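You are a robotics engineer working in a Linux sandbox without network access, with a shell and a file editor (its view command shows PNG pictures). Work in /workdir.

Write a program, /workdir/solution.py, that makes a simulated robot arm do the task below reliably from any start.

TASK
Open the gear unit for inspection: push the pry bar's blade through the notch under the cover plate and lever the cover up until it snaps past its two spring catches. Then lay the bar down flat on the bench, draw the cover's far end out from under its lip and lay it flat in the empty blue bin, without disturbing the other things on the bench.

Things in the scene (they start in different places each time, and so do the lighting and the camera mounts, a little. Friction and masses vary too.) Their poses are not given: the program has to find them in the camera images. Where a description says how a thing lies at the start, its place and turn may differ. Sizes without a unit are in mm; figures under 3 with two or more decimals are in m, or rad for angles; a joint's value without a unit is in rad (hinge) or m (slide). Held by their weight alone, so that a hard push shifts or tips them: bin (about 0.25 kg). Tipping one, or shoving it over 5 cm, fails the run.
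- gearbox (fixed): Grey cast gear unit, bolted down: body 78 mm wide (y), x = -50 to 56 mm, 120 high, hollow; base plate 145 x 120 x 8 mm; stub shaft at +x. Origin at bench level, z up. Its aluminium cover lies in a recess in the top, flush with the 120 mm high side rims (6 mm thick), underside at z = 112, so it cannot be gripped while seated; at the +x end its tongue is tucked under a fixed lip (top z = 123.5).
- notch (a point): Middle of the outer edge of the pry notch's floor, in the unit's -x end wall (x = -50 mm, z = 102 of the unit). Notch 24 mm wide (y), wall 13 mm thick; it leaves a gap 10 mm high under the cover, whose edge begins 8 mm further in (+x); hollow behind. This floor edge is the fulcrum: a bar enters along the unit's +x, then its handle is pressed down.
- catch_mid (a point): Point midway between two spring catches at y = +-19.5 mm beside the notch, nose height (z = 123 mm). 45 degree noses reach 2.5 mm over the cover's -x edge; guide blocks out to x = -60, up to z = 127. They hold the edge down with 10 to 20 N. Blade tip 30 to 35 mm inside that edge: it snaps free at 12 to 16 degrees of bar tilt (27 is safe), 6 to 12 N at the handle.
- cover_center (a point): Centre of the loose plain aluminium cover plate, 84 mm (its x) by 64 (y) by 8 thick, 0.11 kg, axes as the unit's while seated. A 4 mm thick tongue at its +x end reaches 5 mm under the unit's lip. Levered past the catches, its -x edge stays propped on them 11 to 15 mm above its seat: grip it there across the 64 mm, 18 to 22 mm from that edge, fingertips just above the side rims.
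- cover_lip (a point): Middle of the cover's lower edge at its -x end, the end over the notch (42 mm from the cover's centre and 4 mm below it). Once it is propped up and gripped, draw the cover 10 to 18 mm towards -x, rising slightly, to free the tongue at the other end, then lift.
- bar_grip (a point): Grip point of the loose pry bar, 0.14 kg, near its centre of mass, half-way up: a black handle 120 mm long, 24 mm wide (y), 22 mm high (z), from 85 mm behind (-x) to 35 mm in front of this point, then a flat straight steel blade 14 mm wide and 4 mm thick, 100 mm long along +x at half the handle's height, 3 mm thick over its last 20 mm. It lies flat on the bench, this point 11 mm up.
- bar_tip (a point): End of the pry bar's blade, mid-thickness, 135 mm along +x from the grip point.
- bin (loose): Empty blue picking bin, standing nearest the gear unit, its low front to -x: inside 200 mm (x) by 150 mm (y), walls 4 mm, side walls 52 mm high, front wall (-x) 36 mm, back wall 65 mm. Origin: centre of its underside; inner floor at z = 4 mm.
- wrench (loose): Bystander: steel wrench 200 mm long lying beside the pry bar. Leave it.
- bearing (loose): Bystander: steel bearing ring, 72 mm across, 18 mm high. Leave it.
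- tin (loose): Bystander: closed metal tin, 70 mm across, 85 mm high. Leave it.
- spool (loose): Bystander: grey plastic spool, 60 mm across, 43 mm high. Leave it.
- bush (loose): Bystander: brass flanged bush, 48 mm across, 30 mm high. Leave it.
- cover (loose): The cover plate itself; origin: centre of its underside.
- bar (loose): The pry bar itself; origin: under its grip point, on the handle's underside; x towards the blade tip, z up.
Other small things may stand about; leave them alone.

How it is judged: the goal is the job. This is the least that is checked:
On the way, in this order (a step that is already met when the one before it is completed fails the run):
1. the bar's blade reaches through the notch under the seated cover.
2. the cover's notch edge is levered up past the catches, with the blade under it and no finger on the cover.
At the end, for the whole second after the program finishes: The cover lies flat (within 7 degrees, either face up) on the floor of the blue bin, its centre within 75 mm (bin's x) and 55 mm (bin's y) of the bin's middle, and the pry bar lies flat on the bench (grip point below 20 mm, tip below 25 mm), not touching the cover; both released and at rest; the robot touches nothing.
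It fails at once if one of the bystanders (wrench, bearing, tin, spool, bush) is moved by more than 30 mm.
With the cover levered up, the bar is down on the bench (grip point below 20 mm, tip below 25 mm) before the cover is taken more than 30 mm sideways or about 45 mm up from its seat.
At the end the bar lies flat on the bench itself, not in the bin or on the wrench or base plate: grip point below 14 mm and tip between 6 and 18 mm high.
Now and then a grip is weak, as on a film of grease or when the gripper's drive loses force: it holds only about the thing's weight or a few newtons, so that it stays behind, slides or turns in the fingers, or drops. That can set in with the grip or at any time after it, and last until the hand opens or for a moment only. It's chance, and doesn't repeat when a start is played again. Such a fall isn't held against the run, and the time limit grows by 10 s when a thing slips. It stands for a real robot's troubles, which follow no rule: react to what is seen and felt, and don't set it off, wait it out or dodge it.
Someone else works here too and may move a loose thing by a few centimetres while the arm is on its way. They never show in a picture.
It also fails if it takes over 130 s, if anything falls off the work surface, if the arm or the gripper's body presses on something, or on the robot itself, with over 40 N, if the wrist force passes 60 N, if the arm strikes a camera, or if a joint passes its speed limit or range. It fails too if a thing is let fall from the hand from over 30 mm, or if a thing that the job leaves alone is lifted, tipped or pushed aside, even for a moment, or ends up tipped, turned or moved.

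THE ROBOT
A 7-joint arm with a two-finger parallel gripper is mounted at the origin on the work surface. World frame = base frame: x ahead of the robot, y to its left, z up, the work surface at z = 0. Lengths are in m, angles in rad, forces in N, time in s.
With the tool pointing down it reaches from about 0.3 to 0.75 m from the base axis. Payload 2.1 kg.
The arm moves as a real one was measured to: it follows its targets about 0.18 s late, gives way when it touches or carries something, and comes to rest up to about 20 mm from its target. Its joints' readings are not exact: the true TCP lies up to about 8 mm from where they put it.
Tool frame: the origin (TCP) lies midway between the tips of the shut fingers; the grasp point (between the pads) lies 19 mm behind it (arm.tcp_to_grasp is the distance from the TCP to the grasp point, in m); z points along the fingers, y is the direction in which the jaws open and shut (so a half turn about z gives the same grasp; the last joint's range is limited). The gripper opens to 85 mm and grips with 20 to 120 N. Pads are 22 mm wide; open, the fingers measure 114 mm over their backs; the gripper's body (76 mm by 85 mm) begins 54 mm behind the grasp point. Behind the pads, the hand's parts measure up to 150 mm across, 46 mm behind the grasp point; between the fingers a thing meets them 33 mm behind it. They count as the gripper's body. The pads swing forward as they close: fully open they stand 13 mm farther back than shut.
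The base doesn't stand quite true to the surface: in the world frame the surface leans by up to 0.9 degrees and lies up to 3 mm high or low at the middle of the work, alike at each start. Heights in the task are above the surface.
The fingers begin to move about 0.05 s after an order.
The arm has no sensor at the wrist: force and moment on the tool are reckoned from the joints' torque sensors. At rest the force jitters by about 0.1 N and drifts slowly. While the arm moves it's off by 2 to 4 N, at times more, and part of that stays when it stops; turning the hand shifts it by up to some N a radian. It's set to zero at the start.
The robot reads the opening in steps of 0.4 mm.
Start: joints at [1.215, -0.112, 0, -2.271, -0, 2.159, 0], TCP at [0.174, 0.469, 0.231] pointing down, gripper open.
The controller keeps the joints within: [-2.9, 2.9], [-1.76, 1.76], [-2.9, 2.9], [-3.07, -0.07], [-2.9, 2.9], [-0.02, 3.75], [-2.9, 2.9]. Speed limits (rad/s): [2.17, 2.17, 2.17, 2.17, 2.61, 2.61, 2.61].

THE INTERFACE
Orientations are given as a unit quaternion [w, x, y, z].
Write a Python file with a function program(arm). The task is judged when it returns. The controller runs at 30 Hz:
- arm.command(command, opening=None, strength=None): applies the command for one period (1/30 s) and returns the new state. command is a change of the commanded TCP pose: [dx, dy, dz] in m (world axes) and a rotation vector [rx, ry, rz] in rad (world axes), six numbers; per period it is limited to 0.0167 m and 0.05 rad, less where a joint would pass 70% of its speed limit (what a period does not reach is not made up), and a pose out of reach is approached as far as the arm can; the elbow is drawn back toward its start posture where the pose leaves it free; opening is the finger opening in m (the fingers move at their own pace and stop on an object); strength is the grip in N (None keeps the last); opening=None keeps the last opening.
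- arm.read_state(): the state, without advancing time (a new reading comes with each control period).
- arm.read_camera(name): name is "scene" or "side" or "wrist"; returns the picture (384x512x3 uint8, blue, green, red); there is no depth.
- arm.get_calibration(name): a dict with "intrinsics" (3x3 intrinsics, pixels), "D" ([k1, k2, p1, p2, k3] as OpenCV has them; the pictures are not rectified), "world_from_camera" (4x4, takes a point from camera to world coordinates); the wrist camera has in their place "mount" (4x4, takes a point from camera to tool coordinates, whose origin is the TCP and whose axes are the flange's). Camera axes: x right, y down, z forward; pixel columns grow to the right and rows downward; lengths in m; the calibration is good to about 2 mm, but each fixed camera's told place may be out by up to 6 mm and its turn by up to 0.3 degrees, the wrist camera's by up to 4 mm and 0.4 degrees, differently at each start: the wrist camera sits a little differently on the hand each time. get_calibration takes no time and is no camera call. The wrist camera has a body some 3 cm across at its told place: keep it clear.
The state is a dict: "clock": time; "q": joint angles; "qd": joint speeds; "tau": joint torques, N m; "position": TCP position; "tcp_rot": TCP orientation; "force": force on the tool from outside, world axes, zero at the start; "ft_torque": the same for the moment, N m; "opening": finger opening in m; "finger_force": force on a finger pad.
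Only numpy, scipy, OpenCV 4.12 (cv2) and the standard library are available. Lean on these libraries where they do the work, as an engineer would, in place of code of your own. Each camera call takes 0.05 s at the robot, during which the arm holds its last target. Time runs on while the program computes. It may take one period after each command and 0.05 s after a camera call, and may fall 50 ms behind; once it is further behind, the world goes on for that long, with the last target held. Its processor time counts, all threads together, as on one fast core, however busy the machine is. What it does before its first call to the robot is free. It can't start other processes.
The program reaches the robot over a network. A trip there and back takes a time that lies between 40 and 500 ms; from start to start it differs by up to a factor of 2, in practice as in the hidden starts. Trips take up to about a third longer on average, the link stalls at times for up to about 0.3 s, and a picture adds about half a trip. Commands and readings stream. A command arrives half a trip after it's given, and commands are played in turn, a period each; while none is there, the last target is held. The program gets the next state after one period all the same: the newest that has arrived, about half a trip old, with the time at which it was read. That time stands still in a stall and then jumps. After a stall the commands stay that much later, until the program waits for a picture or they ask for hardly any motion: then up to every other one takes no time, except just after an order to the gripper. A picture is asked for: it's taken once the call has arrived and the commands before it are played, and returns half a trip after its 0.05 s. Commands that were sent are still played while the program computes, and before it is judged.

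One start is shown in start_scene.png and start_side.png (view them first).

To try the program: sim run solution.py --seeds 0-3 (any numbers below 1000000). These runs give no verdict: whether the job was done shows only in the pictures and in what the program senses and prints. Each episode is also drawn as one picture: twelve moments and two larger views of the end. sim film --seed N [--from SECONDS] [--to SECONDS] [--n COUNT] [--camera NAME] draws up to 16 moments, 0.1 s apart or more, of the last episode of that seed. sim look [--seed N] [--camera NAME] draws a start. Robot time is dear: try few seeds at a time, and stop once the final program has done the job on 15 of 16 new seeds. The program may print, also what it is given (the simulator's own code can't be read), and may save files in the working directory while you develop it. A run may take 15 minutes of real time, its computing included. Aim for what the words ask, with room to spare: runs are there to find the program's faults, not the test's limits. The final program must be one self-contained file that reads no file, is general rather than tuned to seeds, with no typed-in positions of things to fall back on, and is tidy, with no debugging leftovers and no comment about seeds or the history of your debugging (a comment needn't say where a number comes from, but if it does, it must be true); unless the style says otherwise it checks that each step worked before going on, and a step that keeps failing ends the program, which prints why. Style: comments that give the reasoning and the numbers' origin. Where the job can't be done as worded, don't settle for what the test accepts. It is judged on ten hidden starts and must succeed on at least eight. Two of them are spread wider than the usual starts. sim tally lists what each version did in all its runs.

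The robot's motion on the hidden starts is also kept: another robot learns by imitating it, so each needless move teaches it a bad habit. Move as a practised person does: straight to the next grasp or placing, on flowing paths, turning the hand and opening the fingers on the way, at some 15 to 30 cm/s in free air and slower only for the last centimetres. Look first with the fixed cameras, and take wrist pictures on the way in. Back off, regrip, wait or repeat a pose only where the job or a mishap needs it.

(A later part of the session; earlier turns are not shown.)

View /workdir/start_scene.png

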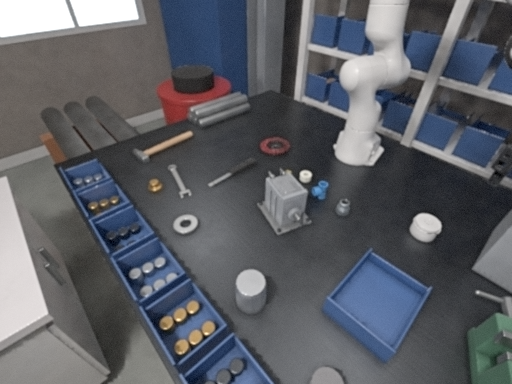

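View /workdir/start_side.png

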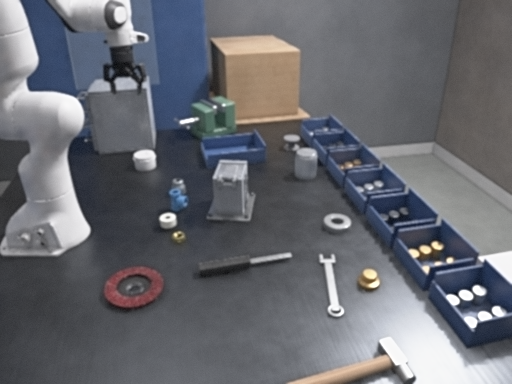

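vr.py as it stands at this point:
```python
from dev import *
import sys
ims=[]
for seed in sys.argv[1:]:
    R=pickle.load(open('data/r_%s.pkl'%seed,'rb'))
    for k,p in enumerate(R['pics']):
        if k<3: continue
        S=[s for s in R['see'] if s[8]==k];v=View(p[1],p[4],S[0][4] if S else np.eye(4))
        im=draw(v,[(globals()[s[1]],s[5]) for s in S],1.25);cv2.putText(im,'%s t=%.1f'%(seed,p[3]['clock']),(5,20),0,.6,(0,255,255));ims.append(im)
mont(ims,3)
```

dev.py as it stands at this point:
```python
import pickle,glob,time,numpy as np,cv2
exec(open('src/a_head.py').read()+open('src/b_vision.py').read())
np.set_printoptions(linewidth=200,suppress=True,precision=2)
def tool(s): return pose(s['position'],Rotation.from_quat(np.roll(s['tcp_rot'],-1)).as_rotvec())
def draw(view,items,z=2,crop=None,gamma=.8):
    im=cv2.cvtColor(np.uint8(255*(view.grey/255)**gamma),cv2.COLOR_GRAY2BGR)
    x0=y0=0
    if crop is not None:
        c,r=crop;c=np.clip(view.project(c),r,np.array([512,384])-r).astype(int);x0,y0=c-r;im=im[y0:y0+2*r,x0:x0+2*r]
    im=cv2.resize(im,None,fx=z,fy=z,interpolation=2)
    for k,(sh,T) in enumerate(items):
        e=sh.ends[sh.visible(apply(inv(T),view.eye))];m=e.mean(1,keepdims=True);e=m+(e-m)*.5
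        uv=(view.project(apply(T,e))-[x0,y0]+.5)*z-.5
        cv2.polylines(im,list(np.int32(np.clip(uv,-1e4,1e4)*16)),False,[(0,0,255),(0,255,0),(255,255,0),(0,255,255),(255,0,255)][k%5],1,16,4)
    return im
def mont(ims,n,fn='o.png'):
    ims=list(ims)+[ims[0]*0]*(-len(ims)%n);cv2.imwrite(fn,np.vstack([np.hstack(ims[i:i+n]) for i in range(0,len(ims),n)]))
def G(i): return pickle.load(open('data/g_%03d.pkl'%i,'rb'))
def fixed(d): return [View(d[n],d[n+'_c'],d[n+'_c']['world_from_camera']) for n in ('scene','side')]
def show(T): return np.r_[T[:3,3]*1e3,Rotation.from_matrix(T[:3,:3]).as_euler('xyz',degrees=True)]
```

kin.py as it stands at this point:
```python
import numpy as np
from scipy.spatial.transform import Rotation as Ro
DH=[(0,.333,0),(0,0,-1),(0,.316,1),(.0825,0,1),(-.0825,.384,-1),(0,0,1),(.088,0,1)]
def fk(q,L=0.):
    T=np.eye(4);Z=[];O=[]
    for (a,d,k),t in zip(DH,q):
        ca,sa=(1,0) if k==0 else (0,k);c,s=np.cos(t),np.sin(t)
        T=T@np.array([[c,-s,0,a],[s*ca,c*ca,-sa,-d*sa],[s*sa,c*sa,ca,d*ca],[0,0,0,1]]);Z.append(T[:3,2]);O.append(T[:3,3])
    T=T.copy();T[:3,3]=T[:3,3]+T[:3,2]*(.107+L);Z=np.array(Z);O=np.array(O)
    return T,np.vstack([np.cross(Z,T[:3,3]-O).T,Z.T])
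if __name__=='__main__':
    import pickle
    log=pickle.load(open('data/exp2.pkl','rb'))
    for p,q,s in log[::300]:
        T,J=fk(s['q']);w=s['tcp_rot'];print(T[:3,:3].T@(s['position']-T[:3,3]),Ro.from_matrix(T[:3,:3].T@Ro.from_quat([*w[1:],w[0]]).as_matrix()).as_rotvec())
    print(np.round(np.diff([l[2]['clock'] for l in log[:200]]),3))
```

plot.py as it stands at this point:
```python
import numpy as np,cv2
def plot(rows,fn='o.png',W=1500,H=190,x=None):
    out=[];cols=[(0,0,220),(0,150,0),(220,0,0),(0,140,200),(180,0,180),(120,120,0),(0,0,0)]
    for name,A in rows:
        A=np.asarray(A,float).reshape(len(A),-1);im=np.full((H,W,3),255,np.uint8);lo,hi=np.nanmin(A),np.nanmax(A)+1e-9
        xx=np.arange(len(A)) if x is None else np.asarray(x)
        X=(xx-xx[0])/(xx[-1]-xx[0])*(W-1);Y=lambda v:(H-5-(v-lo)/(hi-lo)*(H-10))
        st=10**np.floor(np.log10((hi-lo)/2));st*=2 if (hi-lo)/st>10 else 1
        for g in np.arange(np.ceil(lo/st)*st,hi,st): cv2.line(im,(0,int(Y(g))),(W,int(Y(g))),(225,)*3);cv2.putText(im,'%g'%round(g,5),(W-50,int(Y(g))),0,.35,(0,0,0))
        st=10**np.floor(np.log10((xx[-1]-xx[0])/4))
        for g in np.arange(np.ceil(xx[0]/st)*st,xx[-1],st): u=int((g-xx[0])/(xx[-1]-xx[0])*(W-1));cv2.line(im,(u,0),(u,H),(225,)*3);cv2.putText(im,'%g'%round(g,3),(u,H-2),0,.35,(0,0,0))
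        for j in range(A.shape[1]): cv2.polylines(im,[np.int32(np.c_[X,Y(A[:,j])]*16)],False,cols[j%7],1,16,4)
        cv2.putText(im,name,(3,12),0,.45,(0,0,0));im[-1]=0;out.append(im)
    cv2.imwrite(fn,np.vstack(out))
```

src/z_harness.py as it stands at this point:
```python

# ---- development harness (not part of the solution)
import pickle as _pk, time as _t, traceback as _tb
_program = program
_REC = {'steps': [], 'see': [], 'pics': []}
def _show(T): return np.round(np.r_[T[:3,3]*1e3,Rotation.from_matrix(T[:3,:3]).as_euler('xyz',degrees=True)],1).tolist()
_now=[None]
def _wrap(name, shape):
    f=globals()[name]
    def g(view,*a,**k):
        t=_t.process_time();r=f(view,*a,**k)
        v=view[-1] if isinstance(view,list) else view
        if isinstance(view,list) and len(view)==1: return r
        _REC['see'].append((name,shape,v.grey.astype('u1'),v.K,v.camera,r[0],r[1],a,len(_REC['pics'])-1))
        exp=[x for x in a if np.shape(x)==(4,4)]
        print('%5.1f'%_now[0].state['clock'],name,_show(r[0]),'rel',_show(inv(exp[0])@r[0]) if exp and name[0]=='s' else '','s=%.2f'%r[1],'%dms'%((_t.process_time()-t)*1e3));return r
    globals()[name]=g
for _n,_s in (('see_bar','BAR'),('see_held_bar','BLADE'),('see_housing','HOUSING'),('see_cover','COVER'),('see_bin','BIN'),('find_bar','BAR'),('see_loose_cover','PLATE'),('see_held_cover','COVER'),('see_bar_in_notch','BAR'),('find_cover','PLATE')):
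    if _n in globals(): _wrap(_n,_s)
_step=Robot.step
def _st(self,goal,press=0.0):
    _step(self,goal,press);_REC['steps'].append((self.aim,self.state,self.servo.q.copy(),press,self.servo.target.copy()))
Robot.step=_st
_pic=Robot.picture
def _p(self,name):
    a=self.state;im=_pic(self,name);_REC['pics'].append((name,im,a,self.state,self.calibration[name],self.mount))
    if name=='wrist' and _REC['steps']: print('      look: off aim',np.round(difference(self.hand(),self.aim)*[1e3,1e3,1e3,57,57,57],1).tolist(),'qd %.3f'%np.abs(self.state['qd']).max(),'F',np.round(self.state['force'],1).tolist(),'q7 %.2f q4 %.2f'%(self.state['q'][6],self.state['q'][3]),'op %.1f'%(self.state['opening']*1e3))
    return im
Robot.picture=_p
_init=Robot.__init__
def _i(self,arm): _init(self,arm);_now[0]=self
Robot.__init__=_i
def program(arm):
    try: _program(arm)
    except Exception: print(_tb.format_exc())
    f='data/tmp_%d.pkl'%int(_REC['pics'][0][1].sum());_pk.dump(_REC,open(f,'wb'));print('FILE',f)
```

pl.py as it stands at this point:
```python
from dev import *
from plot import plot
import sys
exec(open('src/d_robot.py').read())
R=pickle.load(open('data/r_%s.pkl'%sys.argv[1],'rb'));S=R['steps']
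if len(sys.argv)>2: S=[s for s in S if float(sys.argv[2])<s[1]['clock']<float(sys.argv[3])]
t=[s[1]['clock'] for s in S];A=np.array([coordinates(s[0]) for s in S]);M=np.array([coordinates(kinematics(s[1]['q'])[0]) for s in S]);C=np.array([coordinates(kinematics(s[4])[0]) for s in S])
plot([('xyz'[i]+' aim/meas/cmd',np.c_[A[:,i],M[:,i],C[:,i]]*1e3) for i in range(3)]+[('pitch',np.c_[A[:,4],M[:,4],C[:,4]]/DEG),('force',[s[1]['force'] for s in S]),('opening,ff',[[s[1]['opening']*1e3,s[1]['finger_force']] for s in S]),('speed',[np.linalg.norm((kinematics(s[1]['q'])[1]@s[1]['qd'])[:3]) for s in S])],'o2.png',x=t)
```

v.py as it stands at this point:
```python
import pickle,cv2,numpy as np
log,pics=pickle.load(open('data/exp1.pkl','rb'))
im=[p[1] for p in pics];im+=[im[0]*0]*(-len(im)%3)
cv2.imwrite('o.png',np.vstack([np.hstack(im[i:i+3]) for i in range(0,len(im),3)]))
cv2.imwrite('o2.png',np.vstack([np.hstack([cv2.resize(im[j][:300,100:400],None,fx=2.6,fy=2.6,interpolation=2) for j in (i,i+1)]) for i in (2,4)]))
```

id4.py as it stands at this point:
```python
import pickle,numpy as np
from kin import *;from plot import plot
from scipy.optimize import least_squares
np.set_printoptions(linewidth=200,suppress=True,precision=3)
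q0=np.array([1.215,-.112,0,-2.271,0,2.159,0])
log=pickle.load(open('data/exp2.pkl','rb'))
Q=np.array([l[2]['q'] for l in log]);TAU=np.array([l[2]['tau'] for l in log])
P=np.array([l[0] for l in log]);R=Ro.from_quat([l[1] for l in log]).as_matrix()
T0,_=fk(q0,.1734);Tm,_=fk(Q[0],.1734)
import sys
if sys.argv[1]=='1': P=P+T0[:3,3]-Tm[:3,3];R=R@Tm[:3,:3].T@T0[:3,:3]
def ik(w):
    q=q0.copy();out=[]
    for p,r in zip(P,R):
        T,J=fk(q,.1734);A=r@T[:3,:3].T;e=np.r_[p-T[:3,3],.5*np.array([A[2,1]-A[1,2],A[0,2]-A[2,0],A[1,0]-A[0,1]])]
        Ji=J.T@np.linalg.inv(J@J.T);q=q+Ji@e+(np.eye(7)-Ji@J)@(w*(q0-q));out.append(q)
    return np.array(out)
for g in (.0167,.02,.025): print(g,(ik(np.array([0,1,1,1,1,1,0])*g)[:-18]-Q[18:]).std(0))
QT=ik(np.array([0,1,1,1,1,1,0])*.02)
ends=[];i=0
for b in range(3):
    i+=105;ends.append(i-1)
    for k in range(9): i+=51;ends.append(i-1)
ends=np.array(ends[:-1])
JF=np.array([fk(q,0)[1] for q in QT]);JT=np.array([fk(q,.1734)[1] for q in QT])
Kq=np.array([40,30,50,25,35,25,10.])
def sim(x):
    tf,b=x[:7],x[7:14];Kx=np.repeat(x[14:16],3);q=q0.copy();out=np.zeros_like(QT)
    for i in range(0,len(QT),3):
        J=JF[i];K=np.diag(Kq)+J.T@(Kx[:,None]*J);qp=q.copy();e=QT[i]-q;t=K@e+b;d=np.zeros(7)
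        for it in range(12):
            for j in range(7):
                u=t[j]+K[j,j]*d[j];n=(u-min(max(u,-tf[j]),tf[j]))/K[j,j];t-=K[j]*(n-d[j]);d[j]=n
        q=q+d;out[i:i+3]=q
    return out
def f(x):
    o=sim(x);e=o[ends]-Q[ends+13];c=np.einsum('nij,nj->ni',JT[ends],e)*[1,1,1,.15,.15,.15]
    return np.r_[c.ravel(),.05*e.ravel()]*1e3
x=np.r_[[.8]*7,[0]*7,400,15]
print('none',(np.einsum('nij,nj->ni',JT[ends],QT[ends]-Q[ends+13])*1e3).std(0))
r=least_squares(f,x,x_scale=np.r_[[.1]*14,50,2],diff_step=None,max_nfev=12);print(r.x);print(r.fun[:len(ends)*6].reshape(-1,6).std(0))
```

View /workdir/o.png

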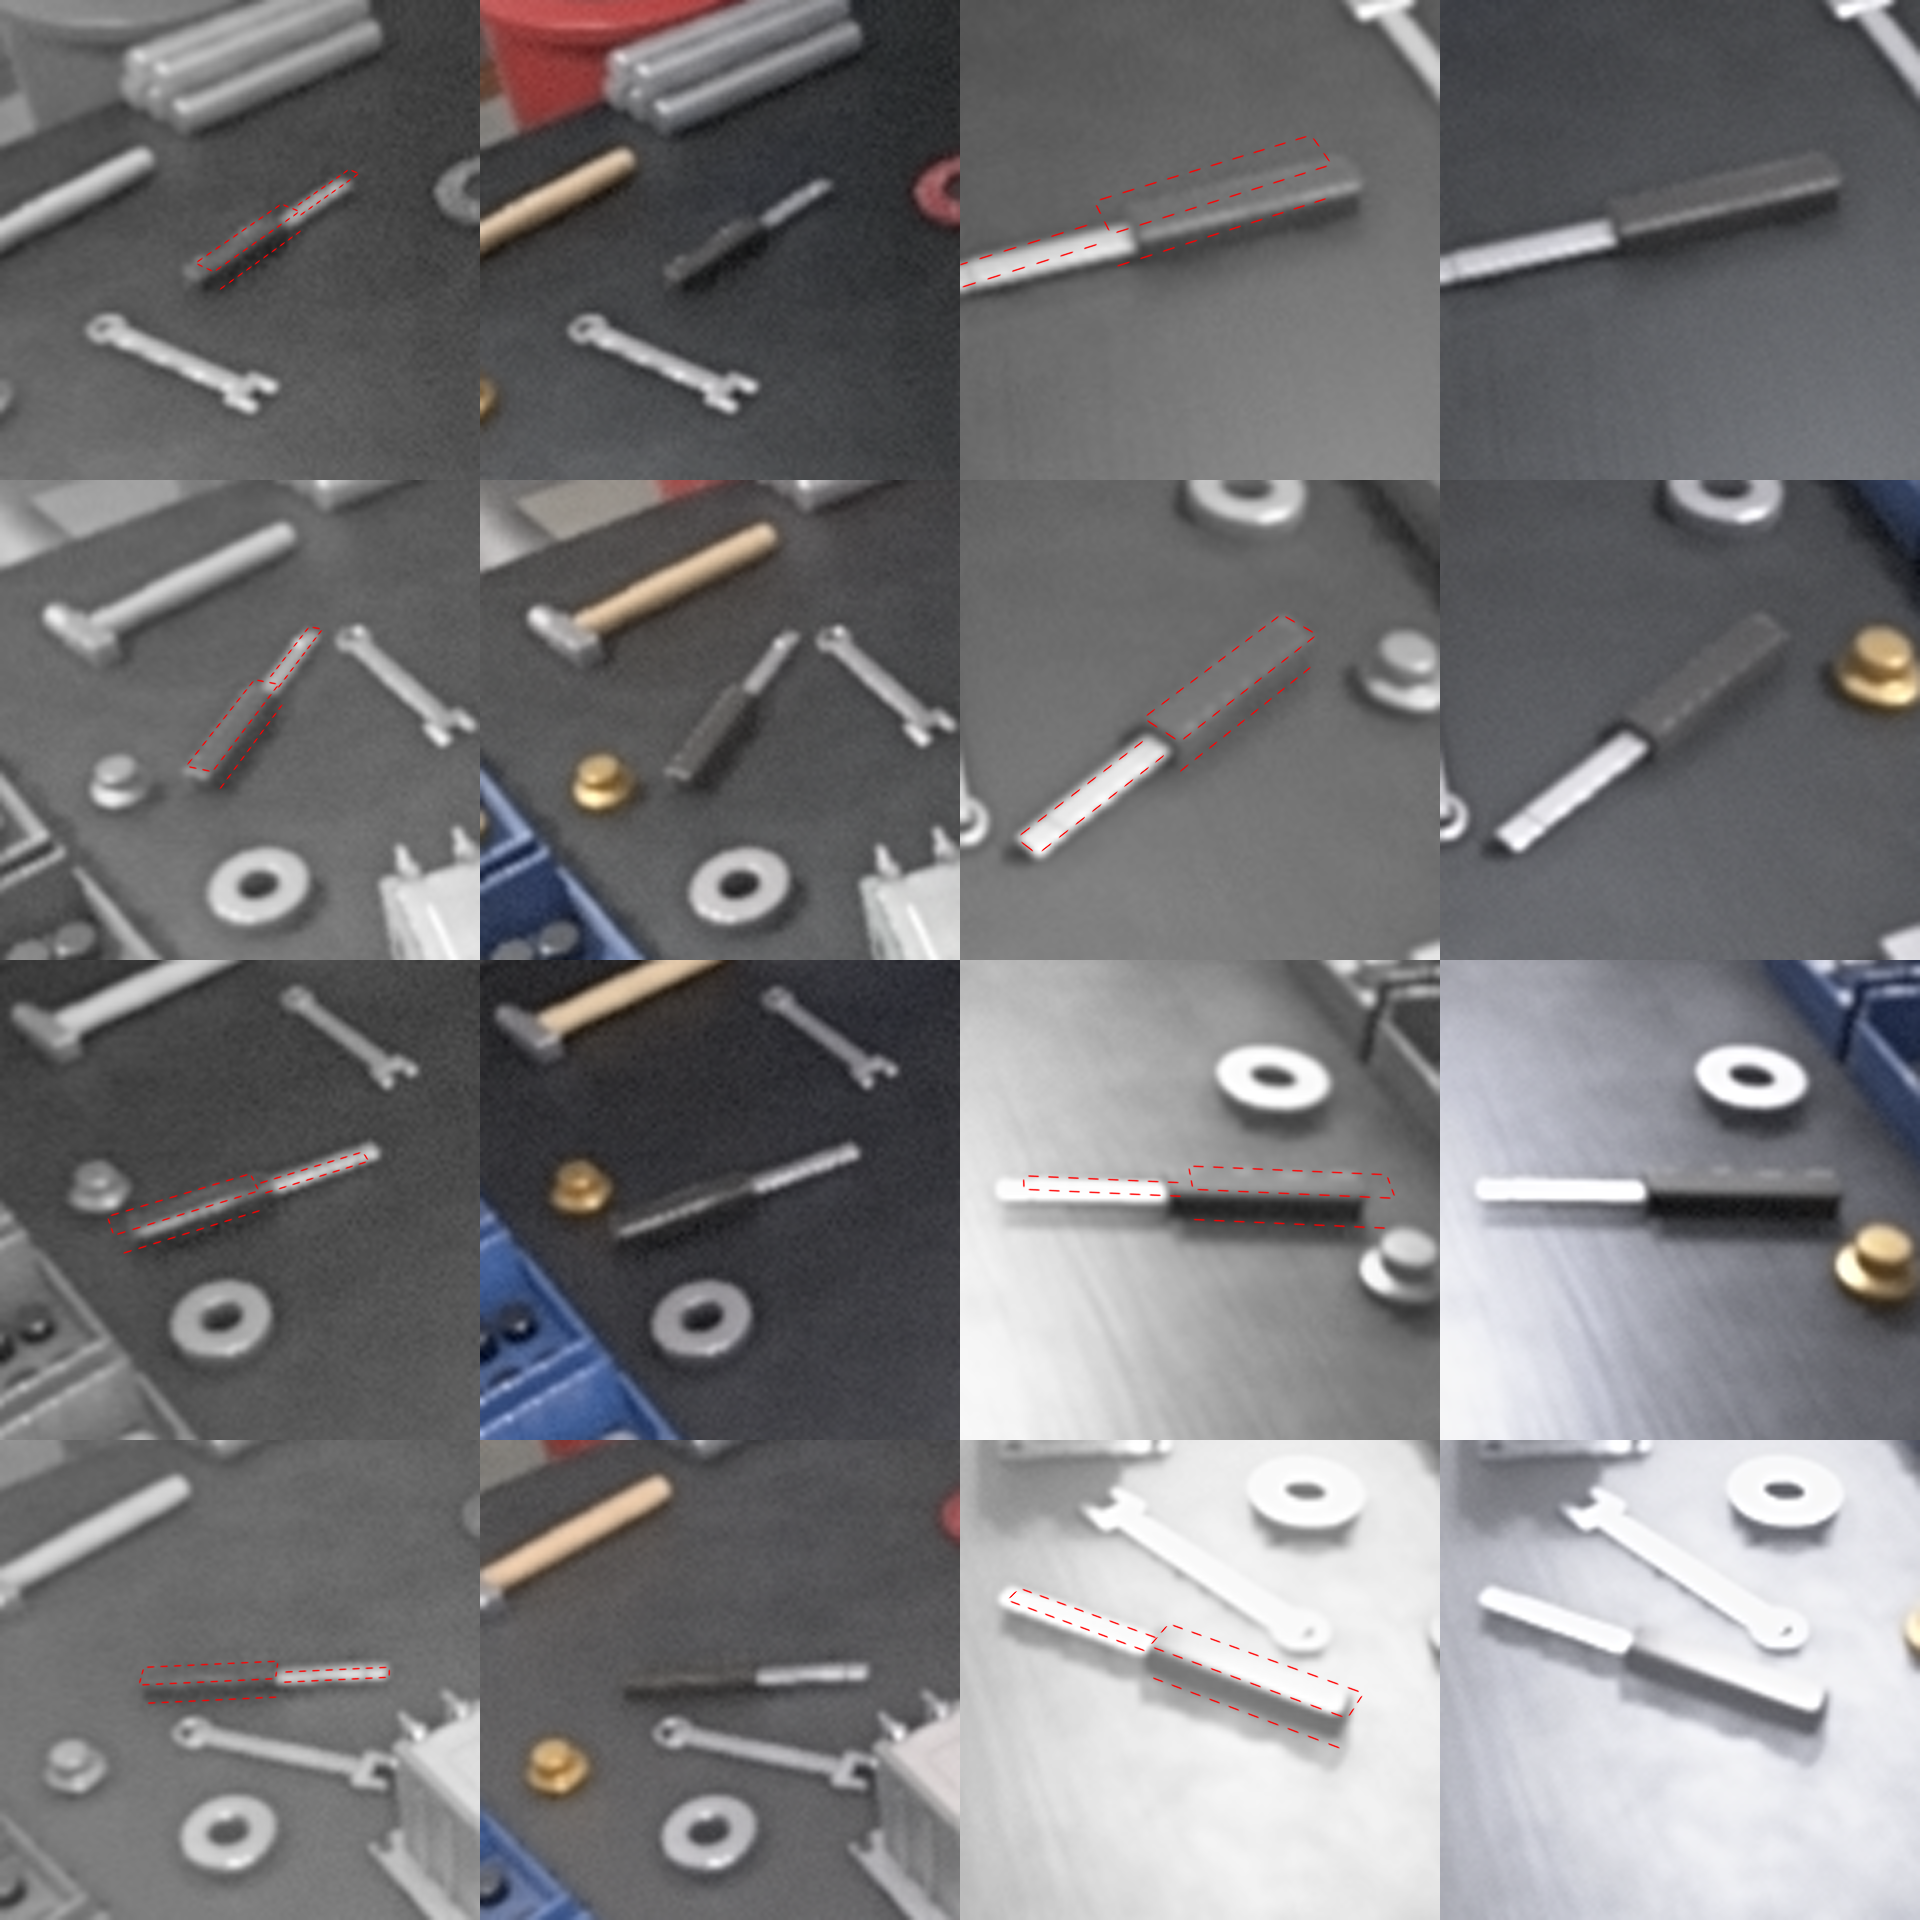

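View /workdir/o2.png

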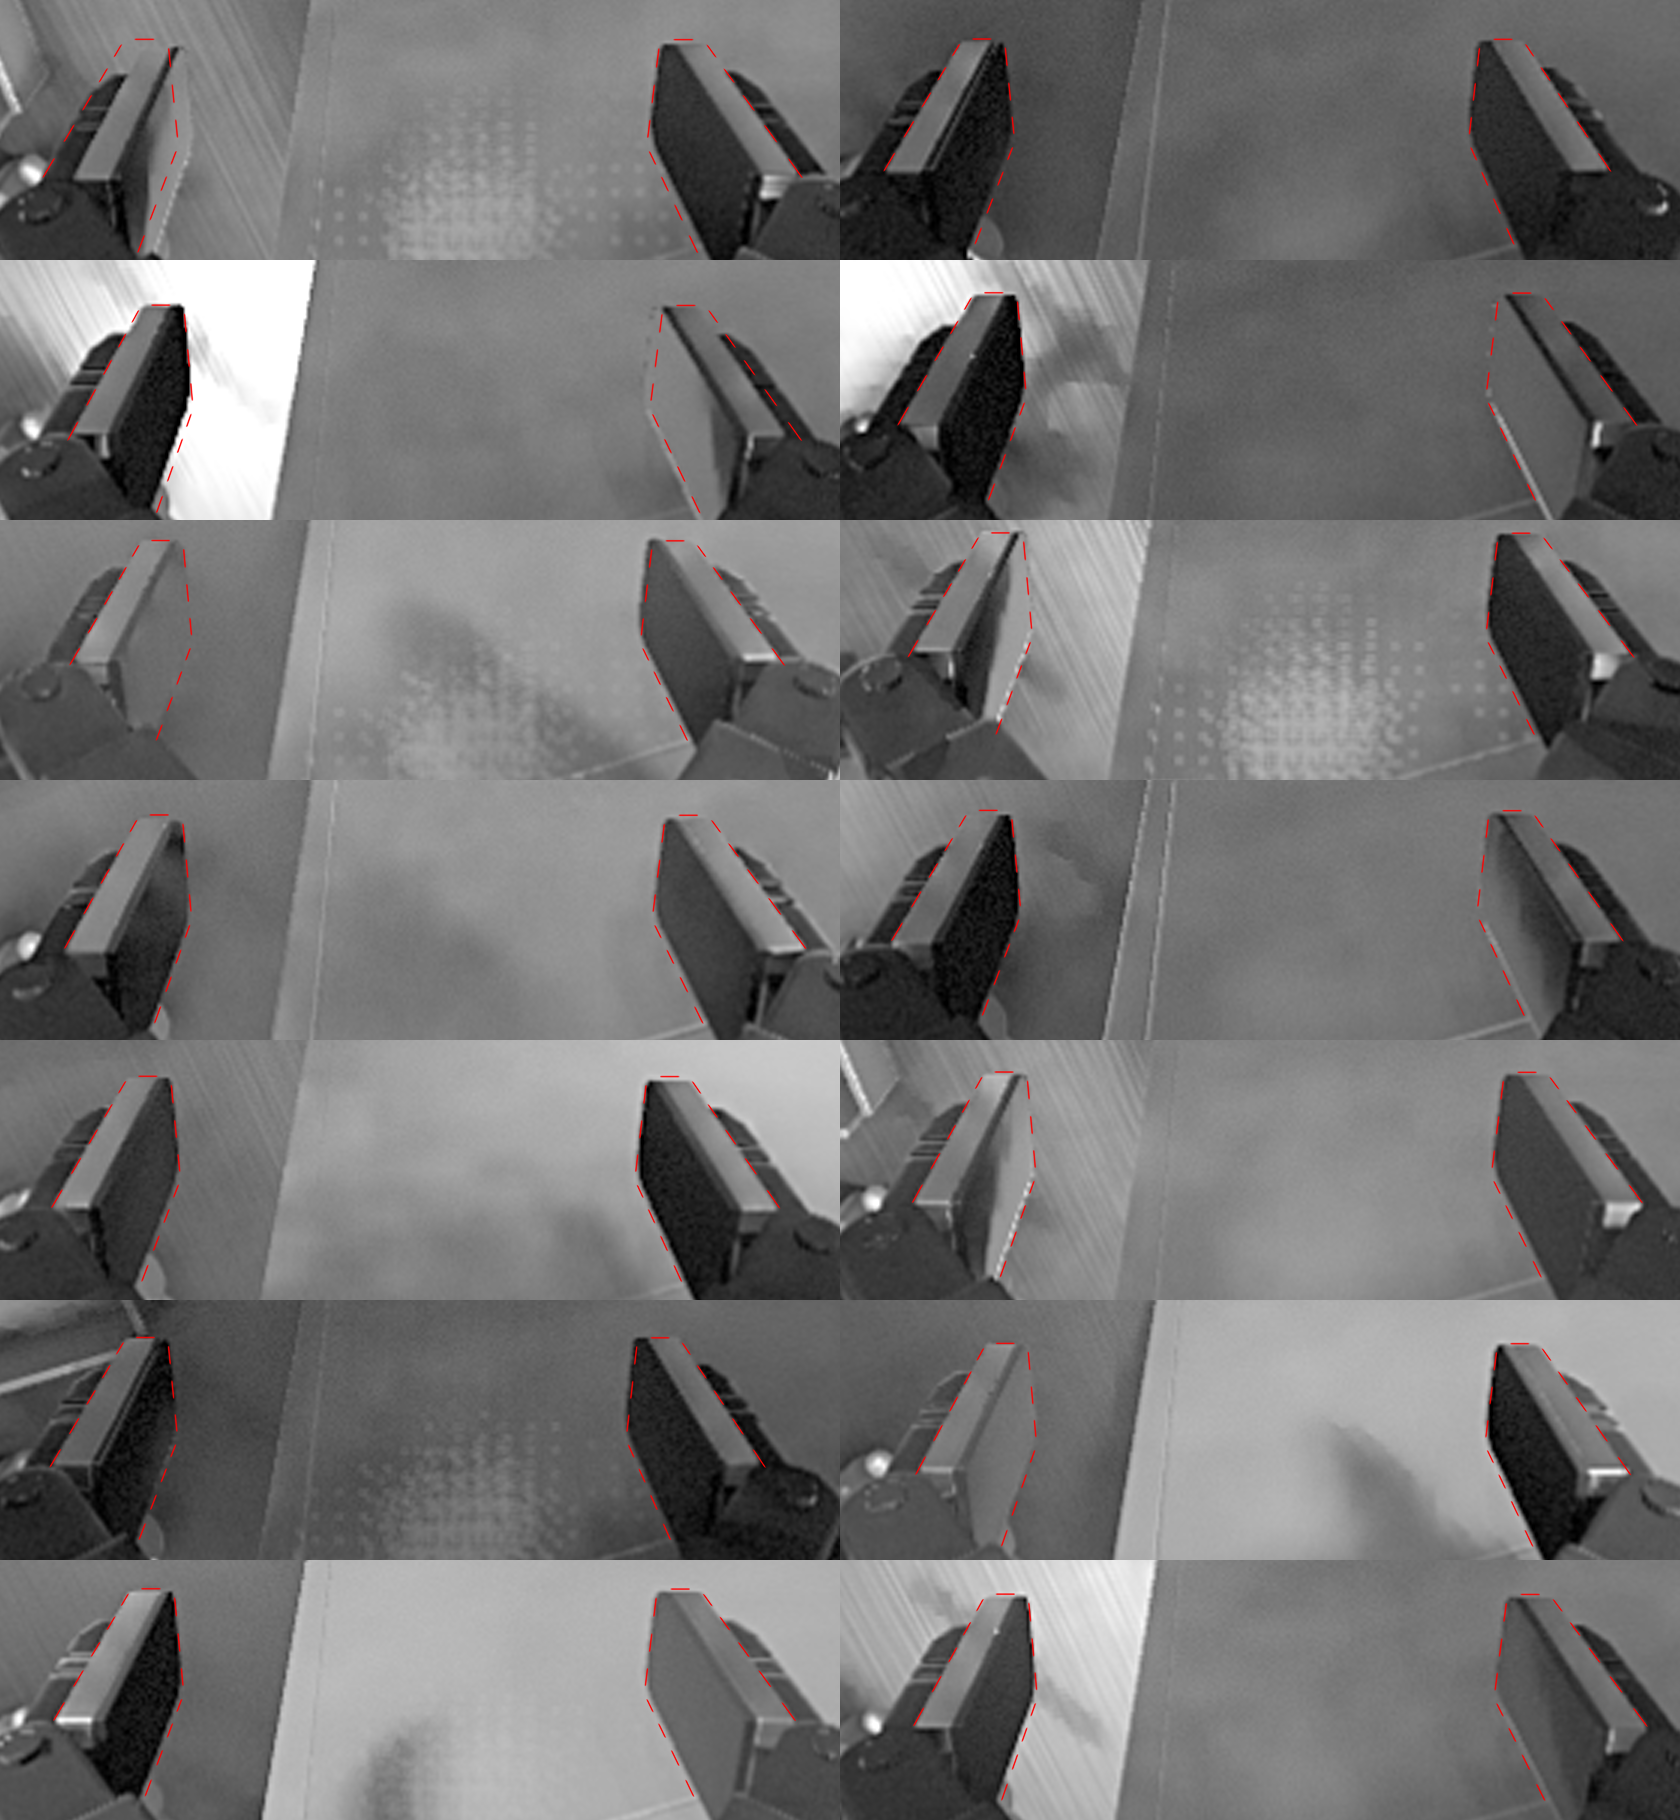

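```bash
cd /workdir; sed -i 's/r\[0\],r\[1\],a,len/r[0],r[1],exp,len/; ' src/z_harness.py; python3 - <<'E'
s=open('src/z_harness.py').read()
l="        exp=[x for x in a if np.shape(x)==(4,4)]\n"
s=s.replace(l,'').replace("        _REC['see'].append",l+"        _REC['see'].append");open('src/z_harness.py','w').write(s)
E
cat >> dev.py <<'E'
import sys,types
sys.modules['program']=types.ModuleType('program');sys.modules['program'].Shape=Shape
E
python3 vr.py 2; python3 pl.py 2 5 18
```

View /workdir/o.png

View /workdir/o2.png

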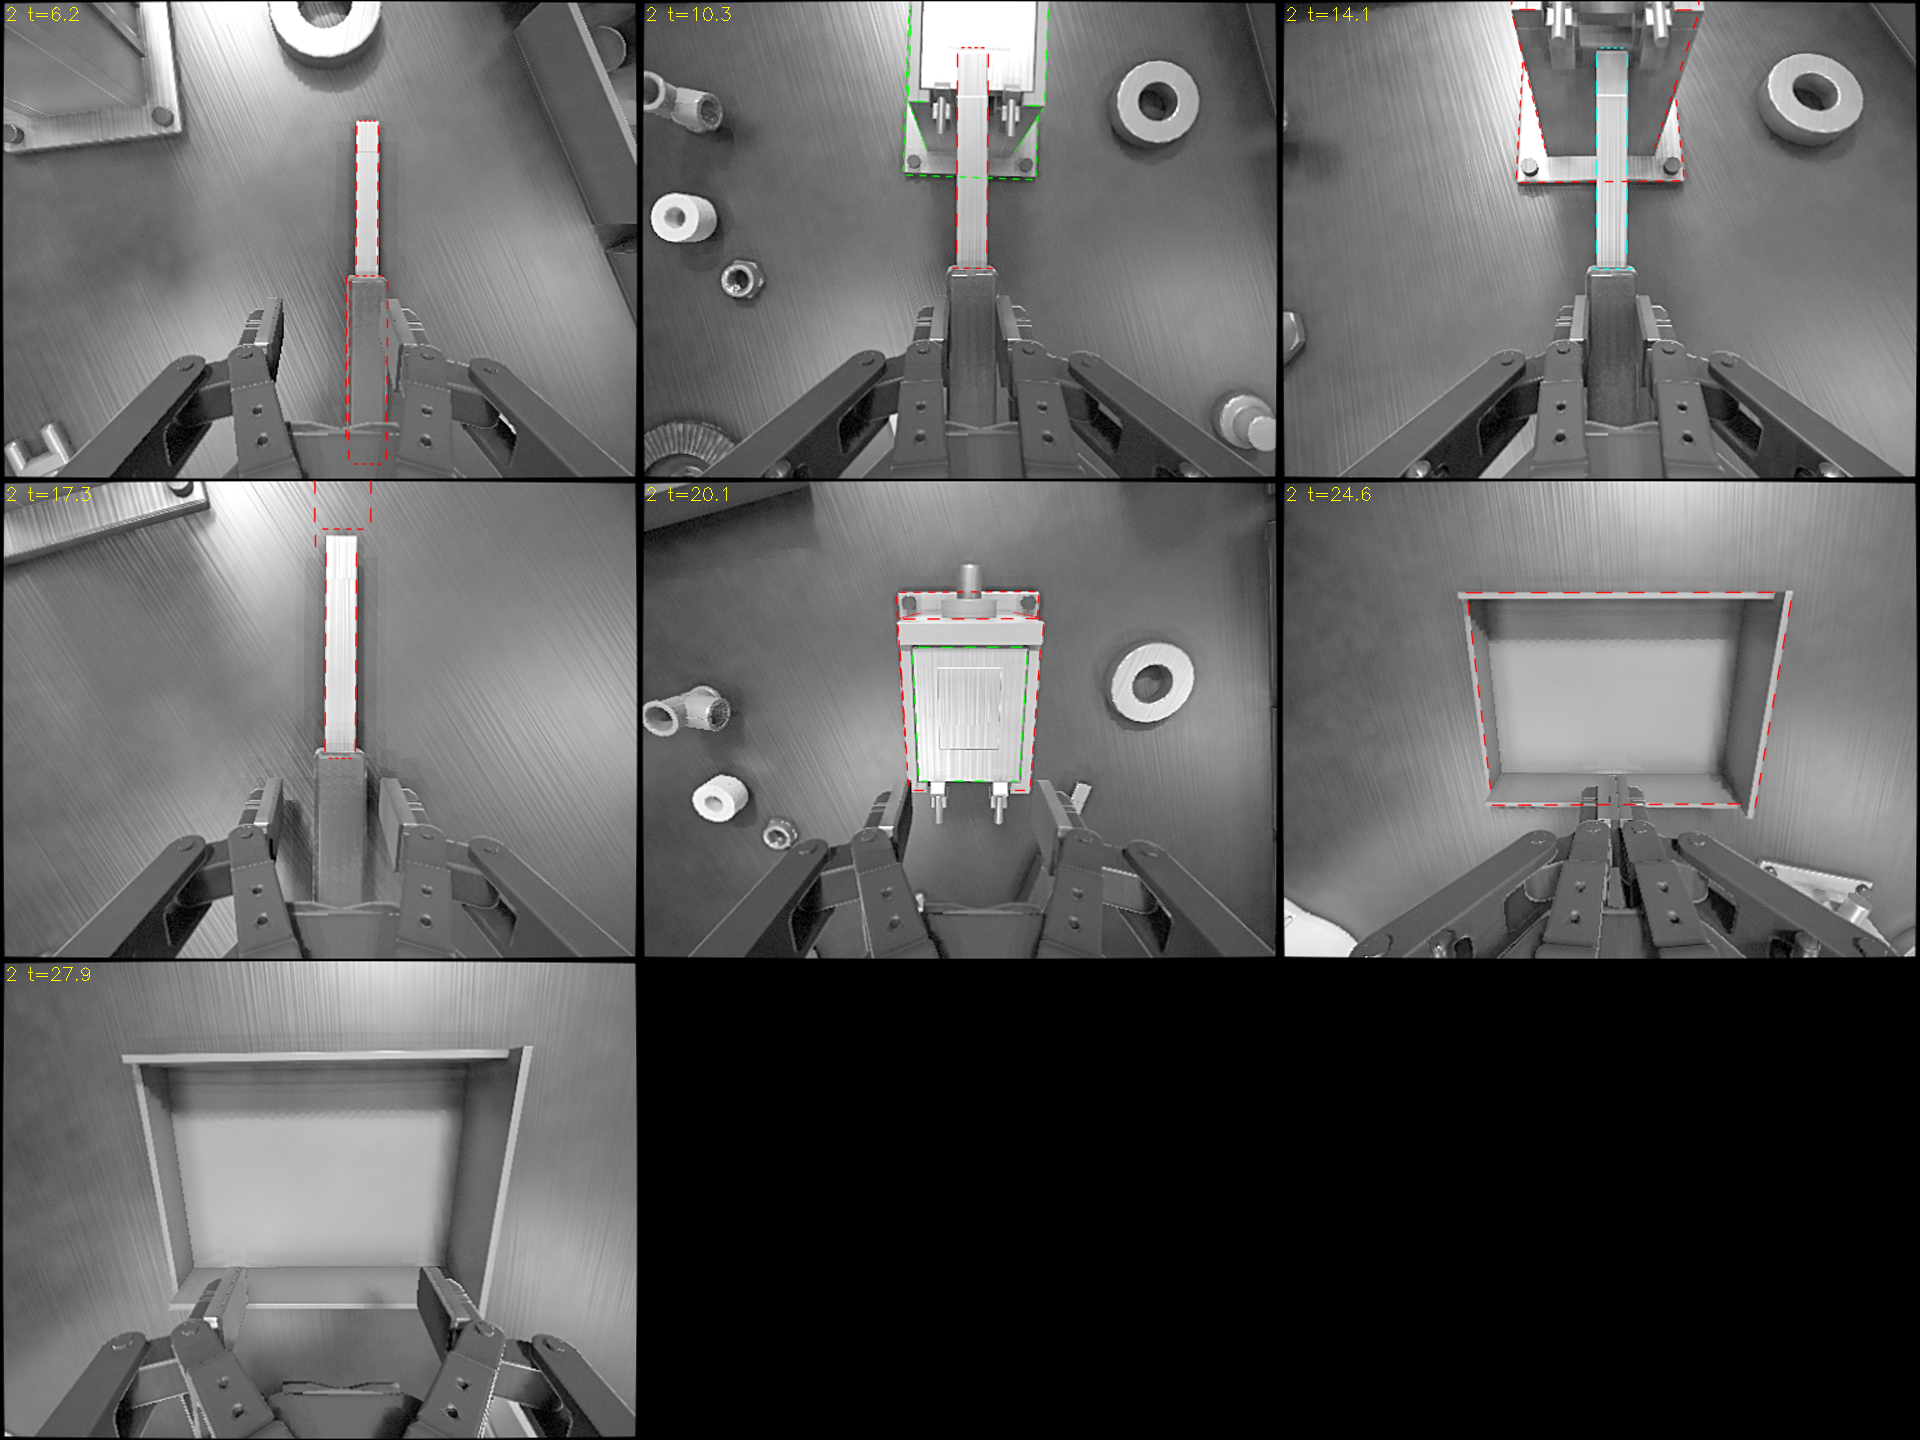

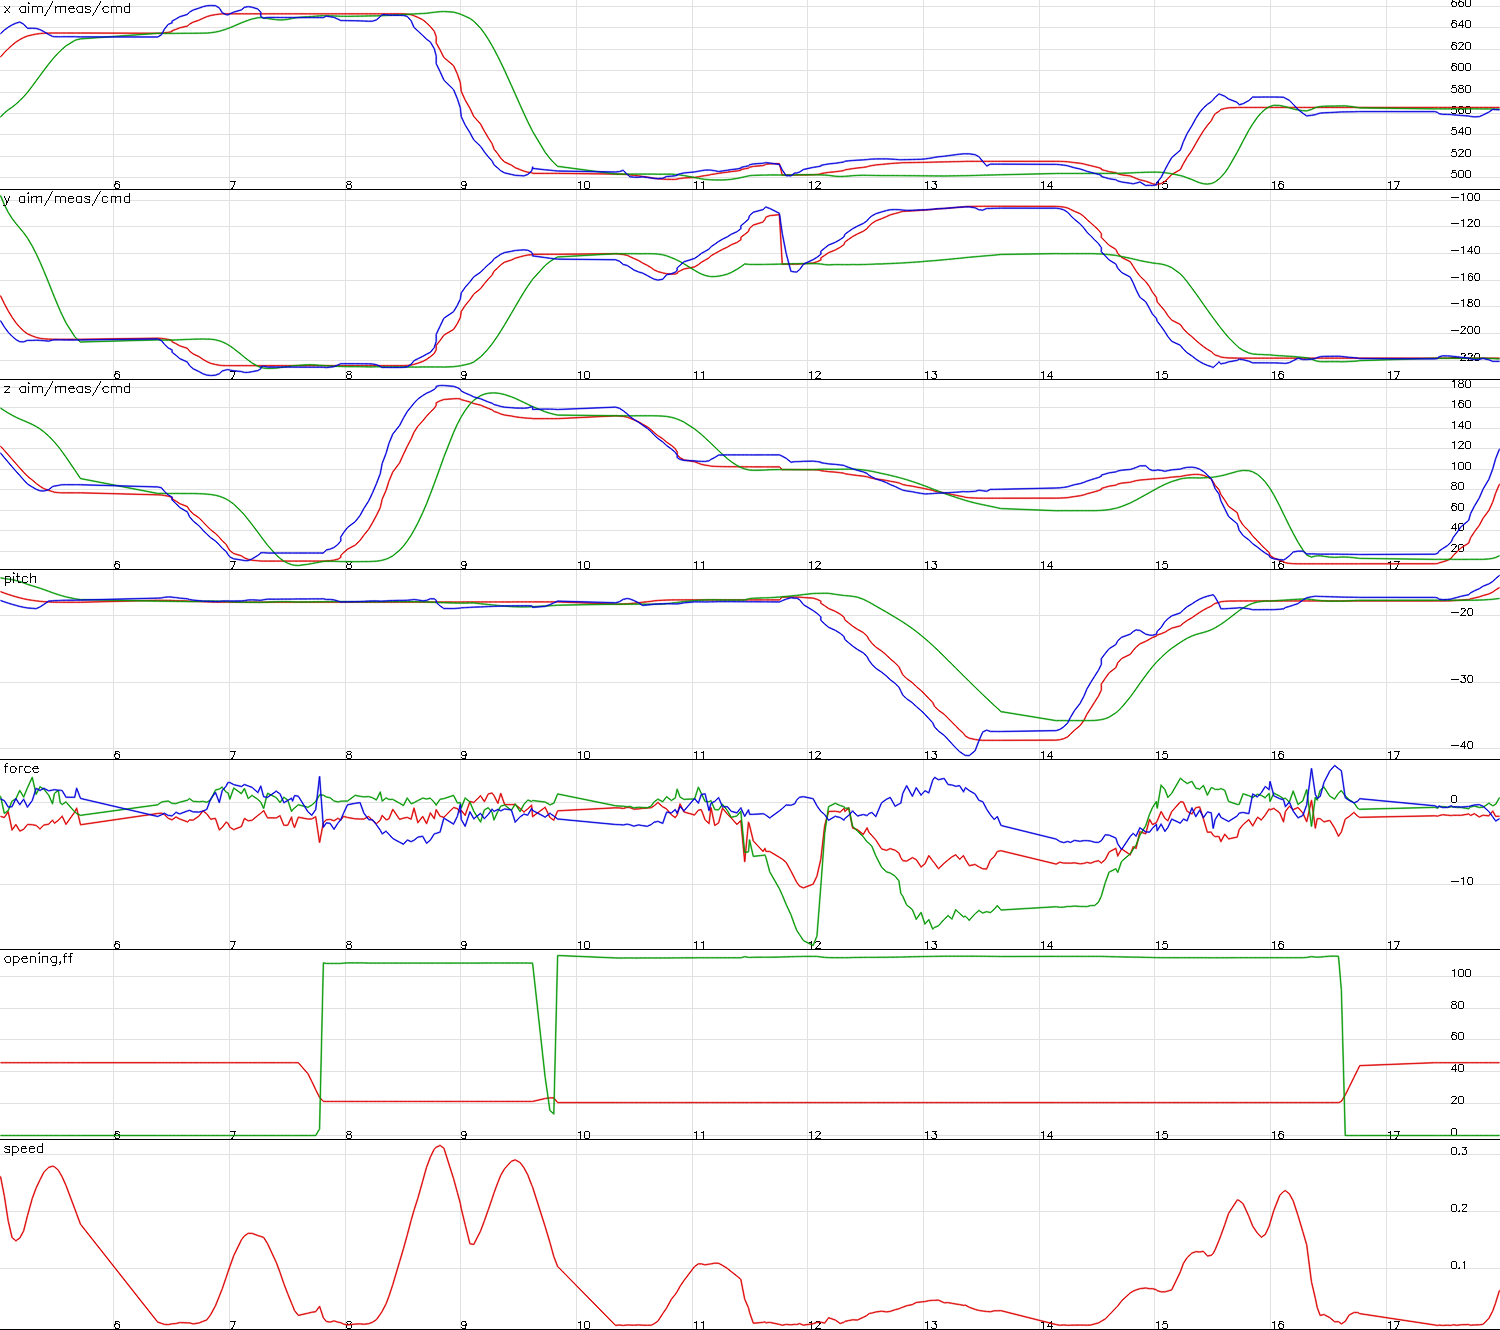

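```bash
cd /workdir; cat > id5.py <<'E'
from dev import *
exec(open('src/d_robot.py').read())
from scipy.optimize import least_squares
from kin import DH
from plot import plot
np.set_printoptions(precision=3)
def ik(log):
    q=START_JOINTS.copy();T0=kinematics(q)[0]@FLIP;Tm=tool(log[0][2]);out=[]
    for p,r,s in log:
        G_=pose(p+T0[:3,3]-Tm[:3,3]);G_[:3,:3]=Rotation.from_quat(r).as_matrix()@Tm[:3,:3].T@T0[:3,:3]
        for it in range(2):
            H,J,_=kinematics(q);Ji=np.linalg.pinv(J);q=q+Ji@difference(G_,H@FLIP)+(it==0)*(np.eye(7)-Ji@J)@(Servo.ELBOW_PULL*(START_JOINTS-q))
        out.append(q)
    return np.array(out)
segs=[]
def add(QT,S,a,b,w=0):
    c=np.array([s['clock'] for s in S[a:b]]);t0=np.median(c-np.arange(b-a)/30)
    segs.append(dict(qt=QT[a:b],t=c-t0,q=np.array([s['q'] for s in S[a:b]]),w=w,prev=QT[max(a-1,0)]))
log,_=pickle.load(open('data/exp1.pkl','rb'));QT=ik(log[:480]);S=[l[2] for l in log];i=0
for T in (2.8,1.5,1.5,1,1.5,2): n=int(T*30)+15;add(QT,S,i,i+n);i+=n
for f in sys.argv[1:]:
    R=pickle.load(open('data/r_%s.pkl'%f,'rb'));S=[s[1] for s in R['steps']];QT=np.array([s[4] for s in R['steps']]);c=np.array([s['clock'] for s in S])
    cuts=[0]+[int(np.searchsorted(c,p[3]['clock']-1e-6)) for p in R['pics'][3:]]
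    for k in (0,1,4,5): add(QT,S,cuts[k],cuts[k+1],1.4*(k==1))
def jacs(q):
    T=np.eye(4);Z=[];O=[]
    for (a,d,k),t in zip(DH,q):
        ca,sa=(1,0) if k==0 else (0,k);c,s=np.cos(t),np.sin(t)
        T=T@np.array([[c,-s,0,a],[s*ca,c*ca,-sa,-d*sa],[s*sa,c*sa,ca,d*ca],[0,0,0,1]]);Z.append(T[:3,2]);O.append(T[:3,3])
    Z=np.array(Z);O=np.array(O);out=[]
    for n,p in ((3,O[3]),(5,O[5]),(7,O[6]+Z[6]*.107)):
        J=np.cross(Z,p-O).T;J[:,n:]=0;out.append(J.T@J)
    return out+[Z@Z.T]
for g in segs:
    g['B']=np.array([jacs(q) for q in g['q']]);g['J']=np.array([kinematics(q)[1] for q in g['q']])
Kq=Servo.JOINT_SPRINGS;tf=Servo.FRICTION;h=1/60
def sim(g,x,delay):
    q=g['q'][0].copy();v=np.zeros(7);ts=np.arange(g['t'][0],g['t'][-1]+h,h);out=[]
    n=len(g['qt']);tq=np.arange(-1,n)/30+delay;QT=np.vstack([g['prev'],g['qt']]);QT=np.column_stack([np.interp(ts+h,tq,c) for c in QT.T])
    for t,qt in zip(ts,QT):
        out.append(q);k=min(np.searchsorted(g['t'],t),n-1);B=g['B'][k]
        K=np.diag(Kq)+419*B[2]+16*B[3];M=x[0]*B[0]+x[1]*B[1]+x[2]*B[2]+np.diag(np.repeat(x[3:5],(4,3)));D=np.diag(x[5:12])+x[12]*B[2]+x[13]*B[3]
        A=M/h/h+D/h+K;r=K@(qt-q)+Servo.BIAS+M@v/h-g['w']*g['J'][k][2];d=v*h;r=r-A@d
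        for it in range(5):
            for j in range(7):
                u=r[j]+A[j,j]*d[j];m=(u-min(max(u,-tf[j]),tf[j]))/A[j,j];r-=A[j]*(m-d[j]);d[j]=m
        q=q+d;v=d/h
    out=np.array(out);o=np.column_stack([np.interp(g['t'],ts,c) for c in out.T])
    return np.einsum('nij,nj->ni',g['J'],o-g['q'])*[1,1,1,.15,.15,.15]*1e3
x0=np.r_[5,2.5,2.,.2,.1,4,6,5,5,3,2,1,37,2];n=len(segs);sd=np.r_[2,1.5,1,.2,.1,[3]*4,[1.5]*3,15,1]
def f(z): return np.concatenate([sim(g,z[:14],d).ravel() for g,d in zip(segs,z[14:])]+[(z[:14]-x0)/sd])
N=[len(g['t'])*6 for g in segs];sp=np.zeros((sum(N)+14,14+n));sp[:,:14]=1
for k in range(n): sp[sum(N[:k]):sum(N[:k+1]),14+k]=1
r=least_squares(f,np.r_[x0,[.25]*n],x_scale=np.r_[sd,[.05]*n],jac_sparsity=sp,loss='soft_l1',max_nfev=14,diff_step=1e-3);print(r.x[:14],r.x[14:])
E=[sim(g,r.x[:14],d) for g,d in zip(segs,r.x[14:])]
for e in E: print(e.std(0),e[-1])
E
time python3 id5.py 2
```

```text
[ 6.843  4.41   1.248  0.019 -0.011  3.846  6.713  5.82   5.584  2.876  2.331  0.902 38.721  2.124] [0.334 0.328 0.338 0.298 0.358 0.318 0.328 0.336 0.344 0.344]
[0.265 0.305 0.404 0.106 0.091 0.103] [-0.232 -0.374 -0.151 -0.123 -0.064  0.18 ]
[0.117 0.29  0.242 0.275 0.073 0.511] [ 0.29  -0.012  0.332  0.295 -0.174  0.375]
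[0.26  0.222 0.184 0.273 0.096 0.137] [-0.155  0.063  0.407  0.349 -0.165 -0.203]
[0.149 0.281 0.445 0.209 0.065 0.077] [-0.029  0.488  0.901  0.706 -0.109 -0.118]
[0.261 0.522 0.262 0.184 0.1   0.139] [-0.691  0.108  1.12   0.411  0.001 -0.16 ]
[0.456 0.354 0.742 0.292 0.275 0.189] [ 0.963  0.088 -0.768  0.029 -0.071  0.192]
[3.605 6.44  4.362 0.661 0.306 5.329] [ -0.061  -1.509 -12.857   0.48    0.923  -5.639]
[0.964 0.488 1.384 0.12  0.283 0.104] [ 1.466 -0.421 -1.788 -0.551  0.453 -0.153]
[0.527 3.354 1.552 0.335 0.181 0.396] [-1.022 15.059 -0.376 -0.575  0.152  1.501]
[1.224 0.722 2.186 0.172 0.385 0.178] [-0.241 -1.275 -1.63   0.159  0.378 -0.105]

real	0m29.636s
user	0m29.943s
sys	0m0.074s
```

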